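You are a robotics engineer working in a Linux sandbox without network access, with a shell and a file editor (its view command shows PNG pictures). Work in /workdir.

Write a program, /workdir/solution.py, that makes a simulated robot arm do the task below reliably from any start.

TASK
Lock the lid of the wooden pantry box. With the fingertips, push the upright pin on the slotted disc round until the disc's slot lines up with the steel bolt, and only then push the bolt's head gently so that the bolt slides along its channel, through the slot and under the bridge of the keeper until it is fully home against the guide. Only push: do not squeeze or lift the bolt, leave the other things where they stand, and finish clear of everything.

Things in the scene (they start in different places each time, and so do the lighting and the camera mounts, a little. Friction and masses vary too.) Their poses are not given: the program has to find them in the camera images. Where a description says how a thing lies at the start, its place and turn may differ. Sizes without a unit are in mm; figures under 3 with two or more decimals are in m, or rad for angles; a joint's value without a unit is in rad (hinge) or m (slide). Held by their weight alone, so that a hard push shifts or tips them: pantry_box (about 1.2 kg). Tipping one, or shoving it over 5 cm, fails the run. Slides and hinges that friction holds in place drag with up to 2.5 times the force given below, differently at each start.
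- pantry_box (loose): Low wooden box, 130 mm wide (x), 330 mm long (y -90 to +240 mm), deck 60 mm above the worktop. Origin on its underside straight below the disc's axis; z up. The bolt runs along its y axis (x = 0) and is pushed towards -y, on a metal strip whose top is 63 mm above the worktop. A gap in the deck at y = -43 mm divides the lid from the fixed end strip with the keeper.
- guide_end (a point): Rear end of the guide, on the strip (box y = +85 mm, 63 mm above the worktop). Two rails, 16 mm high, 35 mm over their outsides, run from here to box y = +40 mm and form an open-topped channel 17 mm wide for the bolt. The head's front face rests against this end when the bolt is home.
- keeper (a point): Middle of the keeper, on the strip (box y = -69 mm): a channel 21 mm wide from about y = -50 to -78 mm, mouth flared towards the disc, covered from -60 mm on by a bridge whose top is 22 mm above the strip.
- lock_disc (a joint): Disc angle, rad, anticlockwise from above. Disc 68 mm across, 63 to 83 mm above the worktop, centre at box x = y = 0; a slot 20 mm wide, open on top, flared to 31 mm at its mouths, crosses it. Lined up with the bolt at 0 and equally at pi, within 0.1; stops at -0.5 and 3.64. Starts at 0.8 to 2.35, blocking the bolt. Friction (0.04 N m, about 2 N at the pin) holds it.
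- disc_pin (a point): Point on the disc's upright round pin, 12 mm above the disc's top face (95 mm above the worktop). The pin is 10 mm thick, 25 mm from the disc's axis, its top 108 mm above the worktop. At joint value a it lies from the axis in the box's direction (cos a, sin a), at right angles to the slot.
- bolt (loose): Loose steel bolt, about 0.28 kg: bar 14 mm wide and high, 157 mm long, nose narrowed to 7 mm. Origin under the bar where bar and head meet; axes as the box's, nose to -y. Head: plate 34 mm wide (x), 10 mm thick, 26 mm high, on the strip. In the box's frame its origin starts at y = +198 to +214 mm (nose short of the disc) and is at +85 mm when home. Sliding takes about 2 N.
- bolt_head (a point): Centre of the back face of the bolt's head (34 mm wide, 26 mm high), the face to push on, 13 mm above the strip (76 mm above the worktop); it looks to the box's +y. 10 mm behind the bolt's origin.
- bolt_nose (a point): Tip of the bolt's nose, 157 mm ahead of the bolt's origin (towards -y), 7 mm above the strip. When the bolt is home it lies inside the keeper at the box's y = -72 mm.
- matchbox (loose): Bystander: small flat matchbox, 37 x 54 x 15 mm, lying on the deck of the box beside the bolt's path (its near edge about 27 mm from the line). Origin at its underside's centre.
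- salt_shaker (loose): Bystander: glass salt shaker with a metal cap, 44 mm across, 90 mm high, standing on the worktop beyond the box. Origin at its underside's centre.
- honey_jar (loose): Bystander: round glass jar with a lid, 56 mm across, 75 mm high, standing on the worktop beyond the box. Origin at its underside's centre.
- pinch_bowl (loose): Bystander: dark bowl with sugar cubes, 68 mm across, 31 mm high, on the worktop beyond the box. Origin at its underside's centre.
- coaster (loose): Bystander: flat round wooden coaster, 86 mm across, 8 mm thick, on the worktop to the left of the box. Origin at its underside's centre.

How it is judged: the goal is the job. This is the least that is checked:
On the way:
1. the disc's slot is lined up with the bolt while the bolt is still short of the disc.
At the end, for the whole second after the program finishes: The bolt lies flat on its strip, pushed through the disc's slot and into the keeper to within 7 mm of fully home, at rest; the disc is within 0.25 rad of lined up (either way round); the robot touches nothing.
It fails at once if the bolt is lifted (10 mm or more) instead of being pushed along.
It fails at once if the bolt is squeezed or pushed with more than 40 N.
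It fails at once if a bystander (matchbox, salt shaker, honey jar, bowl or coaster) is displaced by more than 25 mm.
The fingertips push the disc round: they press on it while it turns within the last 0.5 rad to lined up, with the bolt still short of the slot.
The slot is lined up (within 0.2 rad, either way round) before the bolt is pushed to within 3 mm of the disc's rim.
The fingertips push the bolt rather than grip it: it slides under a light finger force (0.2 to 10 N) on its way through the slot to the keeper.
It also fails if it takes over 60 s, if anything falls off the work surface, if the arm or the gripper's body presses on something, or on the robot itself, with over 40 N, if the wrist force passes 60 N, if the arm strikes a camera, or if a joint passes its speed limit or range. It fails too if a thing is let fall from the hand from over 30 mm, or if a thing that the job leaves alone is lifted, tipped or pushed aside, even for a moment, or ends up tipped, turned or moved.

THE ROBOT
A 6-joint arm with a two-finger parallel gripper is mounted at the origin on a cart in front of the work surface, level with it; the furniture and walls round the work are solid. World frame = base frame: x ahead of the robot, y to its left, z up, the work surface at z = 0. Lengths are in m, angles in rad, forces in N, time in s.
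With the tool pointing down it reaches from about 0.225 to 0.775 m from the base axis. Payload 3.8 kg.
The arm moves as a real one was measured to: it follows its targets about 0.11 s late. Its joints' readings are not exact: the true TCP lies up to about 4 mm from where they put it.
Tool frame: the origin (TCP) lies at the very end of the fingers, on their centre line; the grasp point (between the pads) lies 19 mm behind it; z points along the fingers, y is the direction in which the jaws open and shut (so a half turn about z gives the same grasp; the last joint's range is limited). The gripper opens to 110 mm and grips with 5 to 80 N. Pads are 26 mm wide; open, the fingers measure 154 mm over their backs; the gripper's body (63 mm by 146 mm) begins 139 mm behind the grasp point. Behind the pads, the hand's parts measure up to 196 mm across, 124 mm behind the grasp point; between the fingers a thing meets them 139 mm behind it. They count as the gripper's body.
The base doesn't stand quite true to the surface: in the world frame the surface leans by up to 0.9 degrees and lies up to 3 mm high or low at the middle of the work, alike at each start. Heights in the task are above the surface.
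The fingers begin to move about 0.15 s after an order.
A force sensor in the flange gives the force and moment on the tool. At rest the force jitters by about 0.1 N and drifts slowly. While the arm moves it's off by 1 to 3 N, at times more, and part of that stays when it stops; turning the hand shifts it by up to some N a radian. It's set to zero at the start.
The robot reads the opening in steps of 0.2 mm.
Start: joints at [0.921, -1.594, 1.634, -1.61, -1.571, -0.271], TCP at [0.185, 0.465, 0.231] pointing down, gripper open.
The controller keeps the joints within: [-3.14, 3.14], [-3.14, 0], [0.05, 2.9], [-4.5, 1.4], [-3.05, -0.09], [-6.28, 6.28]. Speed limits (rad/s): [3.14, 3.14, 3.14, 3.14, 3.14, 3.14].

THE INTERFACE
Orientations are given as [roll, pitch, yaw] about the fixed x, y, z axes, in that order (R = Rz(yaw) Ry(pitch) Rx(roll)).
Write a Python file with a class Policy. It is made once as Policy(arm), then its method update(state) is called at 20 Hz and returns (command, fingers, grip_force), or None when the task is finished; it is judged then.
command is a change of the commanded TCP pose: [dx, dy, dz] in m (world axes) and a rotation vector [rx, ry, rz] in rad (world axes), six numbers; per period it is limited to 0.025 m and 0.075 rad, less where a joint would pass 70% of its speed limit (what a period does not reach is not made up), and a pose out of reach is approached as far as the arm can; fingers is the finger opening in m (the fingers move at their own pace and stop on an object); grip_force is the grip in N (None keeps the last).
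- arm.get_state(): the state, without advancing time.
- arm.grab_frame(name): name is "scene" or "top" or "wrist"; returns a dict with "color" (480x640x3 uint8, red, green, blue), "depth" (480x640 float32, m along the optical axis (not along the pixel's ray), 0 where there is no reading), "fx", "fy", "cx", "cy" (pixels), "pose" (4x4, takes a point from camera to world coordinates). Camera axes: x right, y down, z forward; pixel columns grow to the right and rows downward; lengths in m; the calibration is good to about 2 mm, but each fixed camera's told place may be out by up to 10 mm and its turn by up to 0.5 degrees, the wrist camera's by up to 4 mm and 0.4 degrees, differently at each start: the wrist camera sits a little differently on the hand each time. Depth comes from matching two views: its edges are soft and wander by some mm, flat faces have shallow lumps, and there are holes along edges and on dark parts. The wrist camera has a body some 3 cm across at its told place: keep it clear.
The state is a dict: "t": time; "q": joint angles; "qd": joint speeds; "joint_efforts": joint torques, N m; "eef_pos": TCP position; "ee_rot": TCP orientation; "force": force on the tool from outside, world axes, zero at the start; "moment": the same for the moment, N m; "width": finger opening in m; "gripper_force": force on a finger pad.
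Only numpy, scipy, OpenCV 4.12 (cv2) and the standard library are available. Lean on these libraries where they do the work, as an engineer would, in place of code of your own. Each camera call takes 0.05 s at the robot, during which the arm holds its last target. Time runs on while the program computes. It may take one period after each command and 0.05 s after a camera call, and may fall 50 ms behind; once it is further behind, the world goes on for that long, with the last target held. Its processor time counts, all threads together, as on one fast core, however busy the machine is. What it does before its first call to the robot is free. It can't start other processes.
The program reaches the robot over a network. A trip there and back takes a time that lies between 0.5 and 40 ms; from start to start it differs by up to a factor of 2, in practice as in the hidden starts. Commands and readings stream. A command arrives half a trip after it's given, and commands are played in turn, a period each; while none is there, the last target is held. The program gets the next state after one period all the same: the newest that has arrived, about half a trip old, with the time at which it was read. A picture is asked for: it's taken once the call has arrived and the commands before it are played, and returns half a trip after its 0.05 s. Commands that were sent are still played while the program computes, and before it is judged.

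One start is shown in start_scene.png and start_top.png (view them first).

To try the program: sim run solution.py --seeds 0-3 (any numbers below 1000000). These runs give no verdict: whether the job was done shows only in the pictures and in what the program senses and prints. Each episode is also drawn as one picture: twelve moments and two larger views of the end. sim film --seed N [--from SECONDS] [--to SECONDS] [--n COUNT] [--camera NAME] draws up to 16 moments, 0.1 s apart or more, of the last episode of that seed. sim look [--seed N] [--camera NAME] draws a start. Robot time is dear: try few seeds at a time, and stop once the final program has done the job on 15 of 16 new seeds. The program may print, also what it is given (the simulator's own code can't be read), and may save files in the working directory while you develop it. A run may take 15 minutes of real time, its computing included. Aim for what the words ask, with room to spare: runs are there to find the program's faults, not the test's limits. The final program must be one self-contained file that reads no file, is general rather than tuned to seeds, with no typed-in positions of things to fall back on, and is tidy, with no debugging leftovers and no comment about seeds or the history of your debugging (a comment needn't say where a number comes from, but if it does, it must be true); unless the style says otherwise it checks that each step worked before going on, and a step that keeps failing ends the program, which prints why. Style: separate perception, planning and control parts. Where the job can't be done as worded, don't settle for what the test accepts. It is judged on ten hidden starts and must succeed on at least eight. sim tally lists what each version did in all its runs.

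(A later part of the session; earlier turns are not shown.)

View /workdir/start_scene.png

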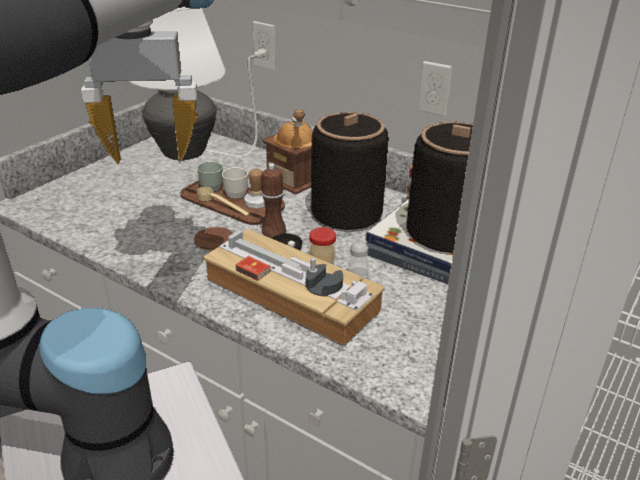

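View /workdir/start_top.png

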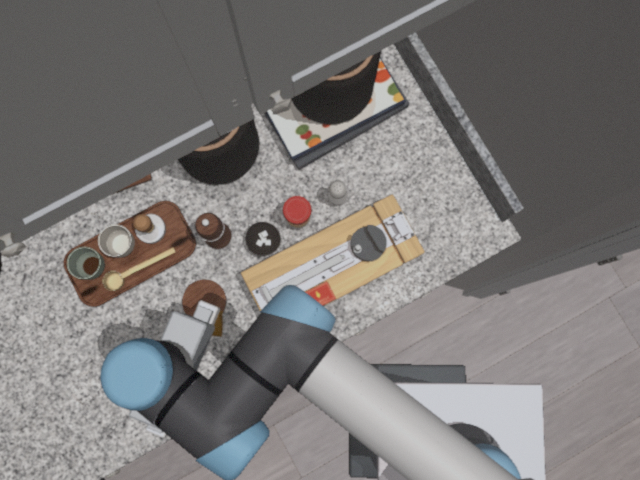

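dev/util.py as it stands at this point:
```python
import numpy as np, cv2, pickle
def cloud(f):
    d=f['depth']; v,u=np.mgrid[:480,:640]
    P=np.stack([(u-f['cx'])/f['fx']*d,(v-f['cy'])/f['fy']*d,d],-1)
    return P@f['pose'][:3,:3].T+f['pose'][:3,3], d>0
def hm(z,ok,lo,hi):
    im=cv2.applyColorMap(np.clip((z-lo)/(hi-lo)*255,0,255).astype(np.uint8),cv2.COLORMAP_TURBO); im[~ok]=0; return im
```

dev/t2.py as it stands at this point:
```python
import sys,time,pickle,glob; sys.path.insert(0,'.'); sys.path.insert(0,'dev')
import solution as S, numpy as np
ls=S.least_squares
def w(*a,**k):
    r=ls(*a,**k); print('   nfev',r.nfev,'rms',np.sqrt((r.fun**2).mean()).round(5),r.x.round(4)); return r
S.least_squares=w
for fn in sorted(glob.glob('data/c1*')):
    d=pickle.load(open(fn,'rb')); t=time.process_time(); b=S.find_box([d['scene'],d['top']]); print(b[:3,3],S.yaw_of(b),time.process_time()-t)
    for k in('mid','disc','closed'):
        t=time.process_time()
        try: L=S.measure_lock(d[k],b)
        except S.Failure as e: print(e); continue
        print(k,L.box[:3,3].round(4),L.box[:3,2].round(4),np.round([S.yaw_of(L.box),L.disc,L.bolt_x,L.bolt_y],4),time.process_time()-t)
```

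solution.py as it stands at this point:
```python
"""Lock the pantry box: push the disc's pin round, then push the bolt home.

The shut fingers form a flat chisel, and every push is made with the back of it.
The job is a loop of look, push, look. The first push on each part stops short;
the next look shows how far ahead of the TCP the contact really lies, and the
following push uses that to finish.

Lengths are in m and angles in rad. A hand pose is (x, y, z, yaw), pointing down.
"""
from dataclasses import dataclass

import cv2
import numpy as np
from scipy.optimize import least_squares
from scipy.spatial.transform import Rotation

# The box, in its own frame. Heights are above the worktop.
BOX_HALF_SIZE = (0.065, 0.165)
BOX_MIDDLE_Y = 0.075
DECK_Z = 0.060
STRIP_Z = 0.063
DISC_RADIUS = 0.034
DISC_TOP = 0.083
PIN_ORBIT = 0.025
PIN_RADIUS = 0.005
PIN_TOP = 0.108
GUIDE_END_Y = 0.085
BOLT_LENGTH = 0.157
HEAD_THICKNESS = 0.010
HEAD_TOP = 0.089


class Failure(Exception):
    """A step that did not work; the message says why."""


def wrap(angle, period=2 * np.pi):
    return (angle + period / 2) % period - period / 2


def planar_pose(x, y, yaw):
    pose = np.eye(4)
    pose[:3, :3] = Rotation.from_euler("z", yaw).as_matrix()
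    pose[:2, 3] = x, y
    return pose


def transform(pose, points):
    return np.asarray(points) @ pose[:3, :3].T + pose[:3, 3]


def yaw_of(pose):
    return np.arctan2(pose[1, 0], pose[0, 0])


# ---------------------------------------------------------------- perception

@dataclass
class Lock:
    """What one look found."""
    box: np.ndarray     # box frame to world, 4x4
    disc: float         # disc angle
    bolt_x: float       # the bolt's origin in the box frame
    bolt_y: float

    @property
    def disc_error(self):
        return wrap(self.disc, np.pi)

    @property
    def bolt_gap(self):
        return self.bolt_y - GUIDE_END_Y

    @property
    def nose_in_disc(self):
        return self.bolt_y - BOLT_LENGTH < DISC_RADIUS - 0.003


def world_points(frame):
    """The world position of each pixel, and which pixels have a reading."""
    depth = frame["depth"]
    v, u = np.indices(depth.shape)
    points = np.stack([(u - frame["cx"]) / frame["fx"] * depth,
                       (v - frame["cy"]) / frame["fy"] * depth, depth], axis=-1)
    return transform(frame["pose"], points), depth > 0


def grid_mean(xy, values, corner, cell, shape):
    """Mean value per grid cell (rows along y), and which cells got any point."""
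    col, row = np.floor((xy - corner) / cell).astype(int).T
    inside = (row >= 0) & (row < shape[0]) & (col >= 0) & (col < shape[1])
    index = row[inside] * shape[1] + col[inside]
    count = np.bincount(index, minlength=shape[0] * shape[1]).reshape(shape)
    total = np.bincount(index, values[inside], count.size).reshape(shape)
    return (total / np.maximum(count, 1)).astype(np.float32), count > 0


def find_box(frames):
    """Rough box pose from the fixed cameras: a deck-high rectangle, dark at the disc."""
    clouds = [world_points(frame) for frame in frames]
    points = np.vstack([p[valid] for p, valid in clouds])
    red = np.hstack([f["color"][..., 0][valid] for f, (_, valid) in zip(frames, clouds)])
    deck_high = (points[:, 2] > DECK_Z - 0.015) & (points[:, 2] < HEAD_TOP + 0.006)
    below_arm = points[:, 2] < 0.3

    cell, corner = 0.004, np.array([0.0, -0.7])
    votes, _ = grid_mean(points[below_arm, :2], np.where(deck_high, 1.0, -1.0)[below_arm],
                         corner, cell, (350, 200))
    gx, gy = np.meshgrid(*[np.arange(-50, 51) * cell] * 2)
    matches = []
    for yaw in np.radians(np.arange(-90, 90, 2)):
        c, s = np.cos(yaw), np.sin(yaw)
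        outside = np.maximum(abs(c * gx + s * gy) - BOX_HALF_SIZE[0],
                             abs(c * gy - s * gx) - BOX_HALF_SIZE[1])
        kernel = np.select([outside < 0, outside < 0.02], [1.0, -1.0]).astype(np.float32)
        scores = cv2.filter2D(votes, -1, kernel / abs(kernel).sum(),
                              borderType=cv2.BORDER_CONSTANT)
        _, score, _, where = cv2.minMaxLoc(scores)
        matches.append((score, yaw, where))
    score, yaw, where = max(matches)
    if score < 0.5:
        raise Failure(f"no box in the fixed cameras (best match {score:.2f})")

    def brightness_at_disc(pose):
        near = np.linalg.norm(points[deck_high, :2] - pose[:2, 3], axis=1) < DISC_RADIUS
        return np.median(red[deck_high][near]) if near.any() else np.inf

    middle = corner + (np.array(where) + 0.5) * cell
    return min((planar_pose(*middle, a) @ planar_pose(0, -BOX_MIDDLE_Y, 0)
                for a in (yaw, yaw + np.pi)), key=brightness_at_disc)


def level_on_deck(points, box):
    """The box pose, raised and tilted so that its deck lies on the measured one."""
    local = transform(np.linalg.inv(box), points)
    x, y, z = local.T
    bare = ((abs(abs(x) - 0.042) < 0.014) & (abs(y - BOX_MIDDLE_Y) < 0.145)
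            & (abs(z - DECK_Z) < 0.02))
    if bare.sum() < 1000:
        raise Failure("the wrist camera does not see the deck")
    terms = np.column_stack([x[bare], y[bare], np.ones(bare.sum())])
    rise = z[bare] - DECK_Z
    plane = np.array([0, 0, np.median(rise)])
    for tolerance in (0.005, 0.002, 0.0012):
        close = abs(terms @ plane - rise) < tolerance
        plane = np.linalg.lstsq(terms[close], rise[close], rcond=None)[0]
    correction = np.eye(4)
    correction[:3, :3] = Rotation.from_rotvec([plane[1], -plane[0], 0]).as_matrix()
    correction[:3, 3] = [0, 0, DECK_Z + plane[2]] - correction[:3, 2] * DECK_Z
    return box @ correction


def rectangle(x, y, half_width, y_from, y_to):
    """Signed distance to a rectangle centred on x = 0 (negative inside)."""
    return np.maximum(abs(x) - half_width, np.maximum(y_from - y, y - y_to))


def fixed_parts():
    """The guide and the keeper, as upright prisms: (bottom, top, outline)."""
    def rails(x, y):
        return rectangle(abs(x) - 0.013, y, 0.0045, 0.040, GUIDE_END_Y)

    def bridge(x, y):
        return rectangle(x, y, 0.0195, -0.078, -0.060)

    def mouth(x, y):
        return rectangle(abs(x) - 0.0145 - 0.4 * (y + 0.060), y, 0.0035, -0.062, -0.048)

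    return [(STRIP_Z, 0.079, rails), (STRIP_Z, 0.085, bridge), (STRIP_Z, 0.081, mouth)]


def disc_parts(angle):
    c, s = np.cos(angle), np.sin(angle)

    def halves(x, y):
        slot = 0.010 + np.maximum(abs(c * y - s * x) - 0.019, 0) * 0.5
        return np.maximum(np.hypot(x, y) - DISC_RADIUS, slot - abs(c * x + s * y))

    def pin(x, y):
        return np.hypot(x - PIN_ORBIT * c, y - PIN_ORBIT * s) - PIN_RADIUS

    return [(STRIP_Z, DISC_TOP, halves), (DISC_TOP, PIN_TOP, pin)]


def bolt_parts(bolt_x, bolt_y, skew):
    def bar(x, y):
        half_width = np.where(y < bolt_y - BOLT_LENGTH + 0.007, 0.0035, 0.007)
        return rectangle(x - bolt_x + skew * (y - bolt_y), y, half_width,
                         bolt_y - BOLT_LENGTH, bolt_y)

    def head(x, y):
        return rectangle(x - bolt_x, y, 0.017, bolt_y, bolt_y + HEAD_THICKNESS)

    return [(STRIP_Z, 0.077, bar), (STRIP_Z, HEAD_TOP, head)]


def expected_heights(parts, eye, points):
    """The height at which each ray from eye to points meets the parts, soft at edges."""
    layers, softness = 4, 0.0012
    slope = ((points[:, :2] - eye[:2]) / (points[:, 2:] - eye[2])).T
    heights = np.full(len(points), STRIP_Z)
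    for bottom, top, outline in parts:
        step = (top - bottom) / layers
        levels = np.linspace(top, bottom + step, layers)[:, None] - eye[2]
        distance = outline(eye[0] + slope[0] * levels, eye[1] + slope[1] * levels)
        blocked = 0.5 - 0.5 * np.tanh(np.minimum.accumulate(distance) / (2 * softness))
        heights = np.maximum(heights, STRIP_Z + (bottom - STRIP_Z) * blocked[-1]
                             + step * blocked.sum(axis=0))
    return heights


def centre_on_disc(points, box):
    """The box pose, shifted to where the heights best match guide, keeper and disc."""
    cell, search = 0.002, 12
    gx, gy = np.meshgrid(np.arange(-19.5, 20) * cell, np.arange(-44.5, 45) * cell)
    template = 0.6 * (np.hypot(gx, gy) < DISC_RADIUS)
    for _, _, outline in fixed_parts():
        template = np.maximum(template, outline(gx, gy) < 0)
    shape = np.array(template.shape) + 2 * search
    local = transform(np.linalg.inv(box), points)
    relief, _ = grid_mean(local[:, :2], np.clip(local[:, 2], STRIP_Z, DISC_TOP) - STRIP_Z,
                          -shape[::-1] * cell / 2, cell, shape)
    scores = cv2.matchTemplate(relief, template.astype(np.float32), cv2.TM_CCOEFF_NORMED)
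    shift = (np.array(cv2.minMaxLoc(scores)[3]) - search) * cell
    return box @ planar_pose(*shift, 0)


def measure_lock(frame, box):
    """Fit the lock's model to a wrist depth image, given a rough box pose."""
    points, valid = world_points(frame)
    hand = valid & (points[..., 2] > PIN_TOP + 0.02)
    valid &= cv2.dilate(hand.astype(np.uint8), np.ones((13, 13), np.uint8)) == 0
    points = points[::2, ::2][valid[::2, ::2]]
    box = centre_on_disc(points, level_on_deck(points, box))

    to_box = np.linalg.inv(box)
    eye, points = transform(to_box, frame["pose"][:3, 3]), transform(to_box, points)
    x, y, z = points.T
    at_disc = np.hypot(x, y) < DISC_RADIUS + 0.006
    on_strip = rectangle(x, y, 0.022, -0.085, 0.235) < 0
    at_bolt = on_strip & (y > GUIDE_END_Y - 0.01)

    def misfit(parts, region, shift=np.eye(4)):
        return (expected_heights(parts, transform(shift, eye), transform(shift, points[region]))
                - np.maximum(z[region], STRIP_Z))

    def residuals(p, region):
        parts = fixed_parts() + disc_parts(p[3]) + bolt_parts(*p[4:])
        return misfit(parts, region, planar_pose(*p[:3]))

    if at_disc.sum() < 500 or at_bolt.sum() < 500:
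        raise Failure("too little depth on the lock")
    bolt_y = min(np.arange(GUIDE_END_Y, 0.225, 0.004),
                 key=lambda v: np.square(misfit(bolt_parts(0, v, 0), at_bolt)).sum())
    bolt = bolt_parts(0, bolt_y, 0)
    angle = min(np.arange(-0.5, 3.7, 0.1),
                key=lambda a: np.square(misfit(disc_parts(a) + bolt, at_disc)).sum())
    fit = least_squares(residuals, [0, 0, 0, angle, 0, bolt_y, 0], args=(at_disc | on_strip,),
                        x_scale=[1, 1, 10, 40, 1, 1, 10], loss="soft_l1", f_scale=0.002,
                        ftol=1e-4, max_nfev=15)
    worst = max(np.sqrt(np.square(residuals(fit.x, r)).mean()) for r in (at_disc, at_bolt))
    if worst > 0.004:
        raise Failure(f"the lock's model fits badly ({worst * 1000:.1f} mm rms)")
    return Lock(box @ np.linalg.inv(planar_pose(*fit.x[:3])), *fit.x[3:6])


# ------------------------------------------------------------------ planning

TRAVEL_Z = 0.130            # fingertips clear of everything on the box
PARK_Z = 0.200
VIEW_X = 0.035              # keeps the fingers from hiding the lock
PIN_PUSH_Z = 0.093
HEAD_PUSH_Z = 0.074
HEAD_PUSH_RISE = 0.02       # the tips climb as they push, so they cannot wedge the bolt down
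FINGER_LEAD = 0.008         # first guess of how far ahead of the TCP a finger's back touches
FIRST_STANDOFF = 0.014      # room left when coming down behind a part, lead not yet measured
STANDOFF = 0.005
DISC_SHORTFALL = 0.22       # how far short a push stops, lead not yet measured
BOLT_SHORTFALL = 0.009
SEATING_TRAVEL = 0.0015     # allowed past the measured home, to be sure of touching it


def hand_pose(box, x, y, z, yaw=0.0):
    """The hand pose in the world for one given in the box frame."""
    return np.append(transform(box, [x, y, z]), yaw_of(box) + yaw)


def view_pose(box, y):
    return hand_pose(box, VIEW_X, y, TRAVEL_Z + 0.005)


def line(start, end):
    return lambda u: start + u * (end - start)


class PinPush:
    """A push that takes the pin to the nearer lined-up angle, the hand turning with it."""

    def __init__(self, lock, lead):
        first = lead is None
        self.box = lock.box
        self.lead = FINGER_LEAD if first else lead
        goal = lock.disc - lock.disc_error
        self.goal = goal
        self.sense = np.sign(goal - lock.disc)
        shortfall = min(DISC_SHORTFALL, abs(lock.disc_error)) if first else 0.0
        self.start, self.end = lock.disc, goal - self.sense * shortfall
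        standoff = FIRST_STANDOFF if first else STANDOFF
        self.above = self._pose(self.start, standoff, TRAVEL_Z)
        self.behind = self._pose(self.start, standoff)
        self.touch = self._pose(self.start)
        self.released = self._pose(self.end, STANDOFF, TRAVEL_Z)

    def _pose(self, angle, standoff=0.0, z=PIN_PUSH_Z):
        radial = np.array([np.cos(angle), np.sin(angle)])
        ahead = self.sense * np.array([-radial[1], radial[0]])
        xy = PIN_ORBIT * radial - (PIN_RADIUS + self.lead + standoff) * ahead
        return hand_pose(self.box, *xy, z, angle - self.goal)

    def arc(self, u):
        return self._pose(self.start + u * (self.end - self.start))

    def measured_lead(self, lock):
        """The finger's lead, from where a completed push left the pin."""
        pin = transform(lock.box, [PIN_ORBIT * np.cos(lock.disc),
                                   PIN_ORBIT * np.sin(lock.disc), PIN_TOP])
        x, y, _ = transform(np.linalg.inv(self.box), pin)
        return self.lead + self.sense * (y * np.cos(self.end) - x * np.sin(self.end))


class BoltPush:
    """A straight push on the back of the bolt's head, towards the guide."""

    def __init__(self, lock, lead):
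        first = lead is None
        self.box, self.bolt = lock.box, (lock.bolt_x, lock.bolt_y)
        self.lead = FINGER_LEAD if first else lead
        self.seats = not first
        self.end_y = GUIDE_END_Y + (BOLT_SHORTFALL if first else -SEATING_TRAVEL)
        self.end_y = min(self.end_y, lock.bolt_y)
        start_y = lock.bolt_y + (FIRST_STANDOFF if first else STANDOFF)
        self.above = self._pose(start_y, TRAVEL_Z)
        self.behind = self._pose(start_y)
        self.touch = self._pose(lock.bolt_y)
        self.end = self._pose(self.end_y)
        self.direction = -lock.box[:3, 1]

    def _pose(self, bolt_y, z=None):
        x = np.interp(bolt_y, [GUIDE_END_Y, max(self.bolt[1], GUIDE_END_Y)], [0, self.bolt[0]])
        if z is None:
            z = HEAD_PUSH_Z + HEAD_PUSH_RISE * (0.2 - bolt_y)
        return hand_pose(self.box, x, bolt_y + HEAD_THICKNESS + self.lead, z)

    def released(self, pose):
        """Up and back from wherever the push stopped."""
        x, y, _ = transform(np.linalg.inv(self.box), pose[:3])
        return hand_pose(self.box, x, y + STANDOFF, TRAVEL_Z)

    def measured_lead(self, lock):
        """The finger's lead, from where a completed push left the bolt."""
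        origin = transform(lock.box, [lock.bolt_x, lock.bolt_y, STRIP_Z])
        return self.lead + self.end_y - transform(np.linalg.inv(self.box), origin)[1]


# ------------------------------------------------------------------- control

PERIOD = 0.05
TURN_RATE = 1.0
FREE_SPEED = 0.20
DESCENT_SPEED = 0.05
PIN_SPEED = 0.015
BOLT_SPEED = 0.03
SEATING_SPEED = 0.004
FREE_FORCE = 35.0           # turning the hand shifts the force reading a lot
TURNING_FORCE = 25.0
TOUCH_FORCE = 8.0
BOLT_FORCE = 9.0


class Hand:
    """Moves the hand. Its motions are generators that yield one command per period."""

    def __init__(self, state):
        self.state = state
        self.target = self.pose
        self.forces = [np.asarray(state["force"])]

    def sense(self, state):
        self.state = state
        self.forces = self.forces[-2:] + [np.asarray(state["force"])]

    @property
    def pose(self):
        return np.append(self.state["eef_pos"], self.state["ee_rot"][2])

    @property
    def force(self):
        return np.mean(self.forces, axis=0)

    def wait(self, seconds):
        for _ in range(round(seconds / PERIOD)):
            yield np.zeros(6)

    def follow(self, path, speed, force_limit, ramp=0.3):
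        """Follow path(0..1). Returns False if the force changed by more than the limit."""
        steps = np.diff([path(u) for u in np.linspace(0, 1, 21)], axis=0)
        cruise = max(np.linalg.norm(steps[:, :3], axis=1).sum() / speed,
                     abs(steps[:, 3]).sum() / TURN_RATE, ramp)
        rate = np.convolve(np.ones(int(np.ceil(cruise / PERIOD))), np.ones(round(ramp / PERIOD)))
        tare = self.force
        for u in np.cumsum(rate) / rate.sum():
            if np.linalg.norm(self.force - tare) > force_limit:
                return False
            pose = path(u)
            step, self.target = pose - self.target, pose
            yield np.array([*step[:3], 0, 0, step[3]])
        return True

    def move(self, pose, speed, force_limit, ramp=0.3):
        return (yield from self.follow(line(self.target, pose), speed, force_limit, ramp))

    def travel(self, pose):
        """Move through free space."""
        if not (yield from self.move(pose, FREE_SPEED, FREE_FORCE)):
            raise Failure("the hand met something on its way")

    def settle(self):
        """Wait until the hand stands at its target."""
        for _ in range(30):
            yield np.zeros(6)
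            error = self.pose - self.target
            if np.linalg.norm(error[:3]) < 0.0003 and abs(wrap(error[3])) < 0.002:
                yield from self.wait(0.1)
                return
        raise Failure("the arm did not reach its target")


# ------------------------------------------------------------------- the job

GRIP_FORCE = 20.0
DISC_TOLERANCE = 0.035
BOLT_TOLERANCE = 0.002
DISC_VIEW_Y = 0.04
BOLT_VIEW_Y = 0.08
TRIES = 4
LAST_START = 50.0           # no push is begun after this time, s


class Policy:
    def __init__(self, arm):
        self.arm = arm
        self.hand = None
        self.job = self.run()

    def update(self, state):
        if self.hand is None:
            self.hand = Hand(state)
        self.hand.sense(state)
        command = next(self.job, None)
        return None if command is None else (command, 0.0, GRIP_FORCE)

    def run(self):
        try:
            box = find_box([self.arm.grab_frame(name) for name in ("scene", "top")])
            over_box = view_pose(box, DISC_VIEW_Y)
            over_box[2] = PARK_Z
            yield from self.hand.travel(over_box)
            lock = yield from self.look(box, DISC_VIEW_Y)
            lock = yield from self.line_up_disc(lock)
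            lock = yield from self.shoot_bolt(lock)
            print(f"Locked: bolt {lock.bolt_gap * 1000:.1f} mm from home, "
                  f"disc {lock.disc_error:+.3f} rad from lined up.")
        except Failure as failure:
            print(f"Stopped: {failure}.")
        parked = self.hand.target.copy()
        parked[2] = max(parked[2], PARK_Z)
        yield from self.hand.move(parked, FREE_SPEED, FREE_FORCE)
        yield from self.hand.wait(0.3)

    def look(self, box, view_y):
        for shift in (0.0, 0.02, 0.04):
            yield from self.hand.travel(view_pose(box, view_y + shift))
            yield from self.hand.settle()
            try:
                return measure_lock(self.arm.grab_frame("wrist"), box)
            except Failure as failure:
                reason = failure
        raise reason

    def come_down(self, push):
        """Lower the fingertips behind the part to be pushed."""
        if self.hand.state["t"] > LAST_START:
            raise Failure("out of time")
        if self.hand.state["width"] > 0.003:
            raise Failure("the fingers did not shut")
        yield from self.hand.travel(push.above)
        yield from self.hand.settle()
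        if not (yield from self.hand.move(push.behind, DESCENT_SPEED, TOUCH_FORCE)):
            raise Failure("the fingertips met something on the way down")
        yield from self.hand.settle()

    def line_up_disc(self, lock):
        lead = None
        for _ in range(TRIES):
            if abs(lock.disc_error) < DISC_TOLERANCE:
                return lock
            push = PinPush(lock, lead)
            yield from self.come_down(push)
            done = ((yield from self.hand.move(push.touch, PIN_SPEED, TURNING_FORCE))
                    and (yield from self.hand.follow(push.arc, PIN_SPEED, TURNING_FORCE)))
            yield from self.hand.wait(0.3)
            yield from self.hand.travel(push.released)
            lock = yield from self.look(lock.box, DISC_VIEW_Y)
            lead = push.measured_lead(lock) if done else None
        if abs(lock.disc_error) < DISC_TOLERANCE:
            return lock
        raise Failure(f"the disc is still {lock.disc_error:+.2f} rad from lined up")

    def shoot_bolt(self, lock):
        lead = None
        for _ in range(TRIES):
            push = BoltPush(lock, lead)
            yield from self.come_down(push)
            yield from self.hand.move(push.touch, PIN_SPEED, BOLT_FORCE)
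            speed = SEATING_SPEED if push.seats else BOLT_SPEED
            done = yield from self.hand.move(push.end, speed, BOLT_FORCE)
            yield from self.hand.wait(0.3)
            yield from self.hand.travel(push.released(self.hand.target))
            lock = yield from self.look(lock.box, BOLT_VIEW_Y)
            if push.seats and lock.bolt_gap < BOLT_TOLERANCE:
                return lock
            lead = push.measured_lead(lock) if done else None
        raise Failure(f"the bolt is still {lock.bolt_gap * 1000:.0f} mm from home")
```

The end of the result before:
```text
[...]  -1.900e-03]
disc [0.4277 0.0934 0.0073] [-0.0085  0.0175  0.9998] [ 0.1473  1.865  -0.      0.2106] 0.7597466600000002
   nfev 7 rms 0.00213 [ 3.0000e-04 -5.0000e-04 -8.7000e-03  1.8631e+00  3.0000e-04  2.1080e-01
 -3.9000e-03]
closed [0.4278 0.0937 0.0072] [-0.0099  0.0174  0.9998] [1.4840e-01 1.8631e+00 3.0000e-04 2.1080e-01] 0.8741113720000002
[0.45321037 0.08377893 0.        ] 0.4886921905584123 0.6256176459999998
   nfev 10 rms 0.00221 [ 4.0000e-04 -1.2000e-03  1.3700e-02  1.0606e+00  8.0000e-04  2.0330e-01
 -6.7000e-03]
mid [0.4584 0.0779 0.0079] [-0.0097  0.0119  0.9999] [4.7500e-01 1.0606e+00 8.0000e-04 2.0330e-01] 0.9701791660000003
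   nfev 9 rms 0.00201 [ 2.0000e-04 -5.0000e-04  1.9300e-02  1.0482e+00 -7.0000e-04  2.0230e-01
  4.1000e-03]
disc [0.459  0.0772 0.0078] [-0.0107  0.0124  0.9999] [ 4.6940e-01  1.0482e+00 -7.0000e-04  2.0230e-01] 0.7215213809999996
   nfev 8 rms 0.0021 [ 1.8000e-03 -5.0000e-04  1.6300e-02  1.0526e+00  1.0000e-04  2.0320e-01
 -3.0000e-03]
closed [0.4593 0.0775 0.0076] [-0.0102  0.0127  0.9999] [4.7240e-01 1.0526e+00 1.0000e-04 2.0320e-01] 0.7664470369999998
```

```bash
cd /workdir; cat > dev/resid.py <<'E'
import sys,time,pickle,glob; sys.path.insert(0,'.'); sys.path.insert(0,'dev')
import solution as S, numpy as np, cv2
from util import hm
def show(f,L):
    P,ok=S.world_points(f); T=np.linalg.inv(L.box); p=S.transform(T,P.reshape(-1,3)); eye=S.transform(T,f['pose'][:3,3])
    h=S.expected_heights(S.fixed_parts()+S.disc_parts(L.disc)+S.bolt_parts(L.bolt_x,L.bolt_y,0),eye,p).reshape(480,640)
    z=p[:,2].reshape(480,640); c=(slice(140,270),slice(140,640))
    return cv2.resize(np.vstack([hm(z,ok,.055,.11)[c],hm(h,ok,.055,.11)[c],hm(np.maximum(z,.063)-h,ok,-.008,.008)[c]]),None,fx=2,fy=2)
if __name__=='__main__':
  rows=[]
  for fn in sorted(glob.glob('data/c1*')):
    d=pickle.load(open(fn,'rb')); b=S.find_box([d['scene'],d['top']]); f=d['closed']; rows.append(show(f,S.measure_lock(f,b)))
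  cv2.imwrite('pics/a.png',np.hstack(rows))
E
python3 dev/resid.py
```

View /workdir/pics/a.png

```text
/workdir/solution.py:200: RuntimeWarning: divide by zero encountered in divide
  slope = ((points[:, :2] - eye[:2]) / (points[:, 2:] - eye[2])).T
/workdir/solution.py:167: RuntimeWarning: invalid value encountered in subtract
  return rectangle(abs(x) - 0.0145 - 0.4 * (y + 0.060), y, 0.0035, -0.062, -0.048)
/workdir/solution.py:176: RuntimeWarning: invalid value encountered in subtract
  slot = 0.010 + np.maximum(abs(c * y - s * x) - 0.019, 0) * 0.5
/workdir/solution.py:188: RuntimeWarning: invalid value encountered in multiply
  return rectangle(x - bolt_x + skew * (y - bolt_y), y, half_width,
/workdir/dev/util.py:7: RuntimeWarning: invalid value encountered in cast
  im=cv2.applyColorMap(np.clip((z-lo)/(hi-lo)*255,0,255).astype(np.uint8),cv2.COLORMAP_TURBO); im[~ok]=0; return im
/workdir/solution.py:177: RuntimeWarning: invalid value encountered in add
  return np.maximum(np.hypot(x, y) - DISC_RADIUS, slot - abs(c * x + s * y))
```

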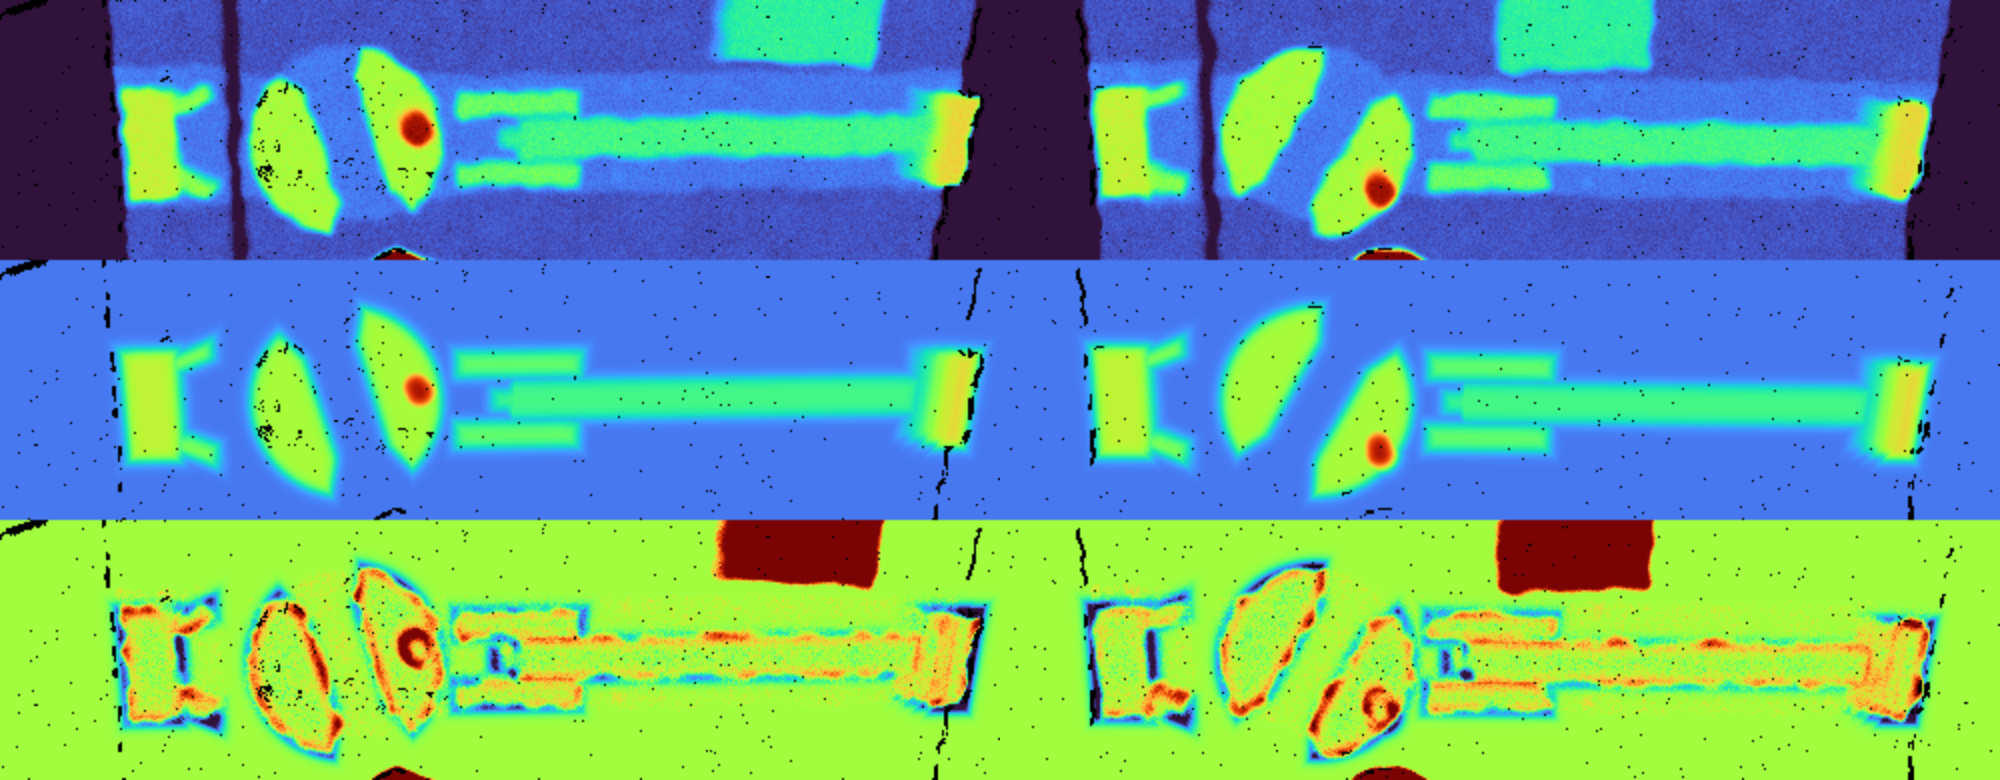

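```bash
cd /workdir; sed -i 's/layers, softness = 4, 0.0012/layers, softness = 4, 0.0007/; s/BOLT_LENGTH + 0.007, 0.0035/BOLT_LENGTH + 0.010, 0.0035/' solution.py; python3 dev/t2.py | grep -v '^  [0-9 -][0-9]'
cat > dev/log_tail.py <<'E'

import pickle as _pk
_LOG={'st':[],'looks':[],'ev':[]}
_ml=measure_lock
def measure_lock(f,b):
    try: L=_ml(f,b)
    except Failure as e:
        print('look failed',e); _LOG['looks'].append((f,b,None)); raise
    _LOG['looks'].append((f,b,vars(L)))
    print('t=%.1f box %s yaw %.4f disc %.3f bolt x %.1f y %.1f'%(_LOG['st'][-1][0],(L.box[:3,3]*1000).round(1),yaw_of(L.box),L.disc,L.bolt_x*1000,L.bolt_y*1000)); return L
_fb=find_box
def find_box(fr):
    b=_fb(fr); _LOG['fixed']=fr; print('coarse',(b[:2,3]*1000).round(1),round(yaw_of(b),3)); return b
_P=Policy
class Policy(_P):
    def come_down(s,push):
        print('  ',type(push).__name__,'lead %.1f'%(push.lead*1000),'t=%.1f'%s.hand.state['t'])
        yield from _P.come_down(s,push); _LOG['ev'].append((s.hand.state['t'],type(push).__name__))
    def update(s,st):
        _LOG['st'].append([st['t'],*st['eef_pos'],st['ee_rot'][2],*st['force'],*st['q'],st['width']])
        r=_P.update(s,st)
        if r is None:
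            n='/workdir/data/r_%d_%d.pkl'%tuple(_LOG['looks'][0][1][:2,3]*1e4); print(n); _pk.dump(_LOG,open(n,'wb'))
        return r
E
cat > dev/go.sh <<'E'
cd /workdir; cat solution.py dev/log_tail.py > dev/logged.py; sim run dev/logged.py --seeds $1
E
bash dev/go.sh 0-1
```

```text
[0.42443798 0.08772989 0.        ] 0.13962634015954636 0.6958020359999999
   nfev 5 rms 0.00181 [-7.0000e-04 -7.0000e-04 -2.9000e-03  1.8711e+00 -5.0000e-04  2.1120e-01
  4.9000e-03]
mid [0.4267 0.0937 0.0075] [-0.0092  0.017   0.9998] [ 1.4260e-01  1.8711e+00 -5.0000e-04  2.1120e-01] 0.5749206299999998
   nfev 7 rms 0.00189 [ 4.0000e-04 -3.0000e-04 -8.0000e-03  1.8641e+00  1.0000e-04  2.1050e-01
 -2.2000e-03]
disc [0.4276 0.0934 0.0073] [-0.0085  0.0175  0.9998] [1.4770e-01 1.8641e+00 1.0000e-04 2.1050e-01] 0.7900140279999999
   nfev 5 rms 0.00186 [ 4.0000e-04 -5.0000e-04 -8.3000e-03  1.8661e+00  3.0000e-04  2.1070e-01
 -2.6000e-03]
closed [0.4277 0.0936 0.0072] [-0.0099  0.0174  0.9998] [1.4800e-01 1.8661e+00 3.0000e-04 2.1070e-01] 0.611712952
[0.45321037 0.08377893 0.        ] 0.4886921905584123 0.5787678439999997
   nfev 8 rms 0.00207 [ 4.0000e-04 -1.2000e-03  1.4300e-02  1.0655e+00  6.0000e-04  2.0340e-01
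 -4.1000e-03]
mid [0.4584 0.0778 0.0079] [-0.0097  0.0119  0.9999] [4.7440e-01 1.0655e+00 6.0000e-04 2.0340e-01] 0.7539888889999995
   nfev 8 rms 0.00181 [ 3.000e-04 -6.000e-04  1.910e-02  1.049e+00 -7.000e-04  2.022e-01
  5.700e-03]
disc [0.4588 0.0773 0.0078] [-0.0107  0.0124  0.9999] [ 4.696e-01  1.049e+00 -7.000e-04  2.022e-01] 0.8676068510000006
   nfev 7 rms 0.00184 [ 1.8000e-03 -6.0000e-04  1.5100e-02  1.0527e+00  3.0000e-04  2.0310e-01
 -2.8000e-03]
closed [0.4593 0.0775 0.0076] [-0.0102  0.0127  0.9999] [4.7360e-01 1.0527e+00 3.0000e-04 2.0310e-01] 0.8127914679999995
seed 0: ran (38.52 s, 1.15 s of it while the program computed)
  peaks (forces smoothed over 0.04 s; joint_speed as a share of its limit): {'wrist_N': 5.38, 'joint_speed': 0.46}
  printed:
    coarse [424.4  87.7] 0.14
    t=3.6 box [427.3  93.7   7.3] yaw 0.1466 disc 1.859 bolt x -0.1 y 210.9
       PinPush lead 8.0 t=3.6
    t=12.1 box [427.2  93.9   7.3] yaw 0.1490 disc 2.809 bolt x 0.3 y 210.4
       PinPush lead 5.1 t=12.1
    t=17.6 box [427.2  93.6   7.3] yaw 0.1497 disc 3.161 bolt x 0.3 y 210.7
       BoltPush lead 8.0 t=17.6
    t=28.1 box [426.6  93.8   7.4] yaw 0.1438 disc 3.163 bolt x -1.1 y 94.8
       BoltPush lead 7.0 t=28.1
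    t=36.2 box [426.8  94.    7.4] yaw 0.1481 disc 3.157 bolt x -0.4 y 84.4
    Locked: bolt -0.6 mm from home, disc +0.016 rad from lined up.
    /workdir/data/r_4244_877.pkl
seed 1: ran (36.46 s, 1.24 s of it while the program computed)
  peaks (forces smoothed over 0.04 s; joint_speed as a share of its limit): {'wrist_N': 3.16, 'joint_speed': 0.44}
  printed:
    coarse [453.2  83.8] 0.489
    t=4.0 box [458.9  77.5   7.7] yaw 0.4769 disc 1.038 bolt x 1.2 y 203.2
       PinPush lead 8.0 t=4.0
    t=11.7 box [459.   77.5   7.7] yaw 0.4753 disc 0.154 bolt x 0.8 y 203.3
       PinPush lead 9.7 t=11.7
    t=16.8 box [459.   77.5   7.7] yaw 0.4761 disc -0.002 bolt x 0.7 y 203.0
       BoltPush lead 8.0 t=16.8
    t=26.9 box [458.3  78.    7.7] yaw 0.4728 disc 0.004 bolt x -0.8 y 91.0
       BoltPush lead 10.3 t=26.9
    t=34.1 box [458.5  78.1   7.7] yaw 0.4792 disc -0.002 bolt x -0.3 y 83.8
    Locked: bolt -1.2 mm from home, disc -0.002 rad from lined up.
    /workdir/data/r_4532_837.pkl
seed 0 drawn, picture: /workdir/pics/film_7_0.png
seed 1 drawn, picture: /workdir/pics/film_7_1.png
2 run
```

View /workdir/pics/film_7_0.png

```bash
cd /workdir; cat > dev/plot.py <<'E'
import sys,pickle,numpy as np,cv2
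sys.path.insert(0,'.'); import solution as S
rows=[];fin=[]
for fn in sys.argv[1:]:
    d=pickle.load(open(fn,'rb')); s=np.array(d['st']); box=d['looks'][0][2]['box']
    im=np.full((360,1600,3),255,np.uint8); X=lambda t:(t*36).astype(int)
    for v in range(-8,9,2): cv2.line(im,(0,180-v*20),(1600,180-v*20),(220,)*3); cv2.putText(im,str(v),(0,180-v*20),0,.4,0)
    for t in range(0,45,2): cv2.putText(im,str(t),(t*36,355),0,.4,0)
    F=s[:,5:8]@box[:3,:3]; G=F.copy()
    for t,n in d['ev']:
        i=np.searchsorted(s[:,0],t); G[i:]=F[i:]-F[i-2:i+1].mean(0); cv2.line(im,(int(t*36),0),(int(t*36),360),(0,0,0))
    for k,c in enumerate([(0,0,255),(0,160,0),(255,0,0)]): cv2.polylines(im,[np.c_[X(s[:,0]),180-G[:,k]*20].astype(np.int32)],False,c)
    p=S.transform(np.linalg.inv(box),s[:,1:4])
    cv2.polylines(im,[np.c_[X(s[:,0]),340-(p[:,2]-.07)*1000].astype(np.int32)],False,(150,150,150))
    rows.append(im); fin.append(d['looks'][-1][0]['color'][120:300,100:500,::-1])
cv2.imwrite('pics/f.png',np.vstack(rows)); 
while len(fin)%2: fin.append(fin[0]*0)
cv2.imwrite('pics/e.png',cv2.resize(np.vstack([np.hstack(fin[i:i+2]) for i in range(0,len(fin),2)]),None,fx=2,fy=2,interpolation=cv2.INTER_CUBIC))
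E
python3 dev/plot.py data/r_4244_877.pkl data/r_4532_837.pkl
```

View /workdir/pics/f.png

View /workdir/pics/e.png

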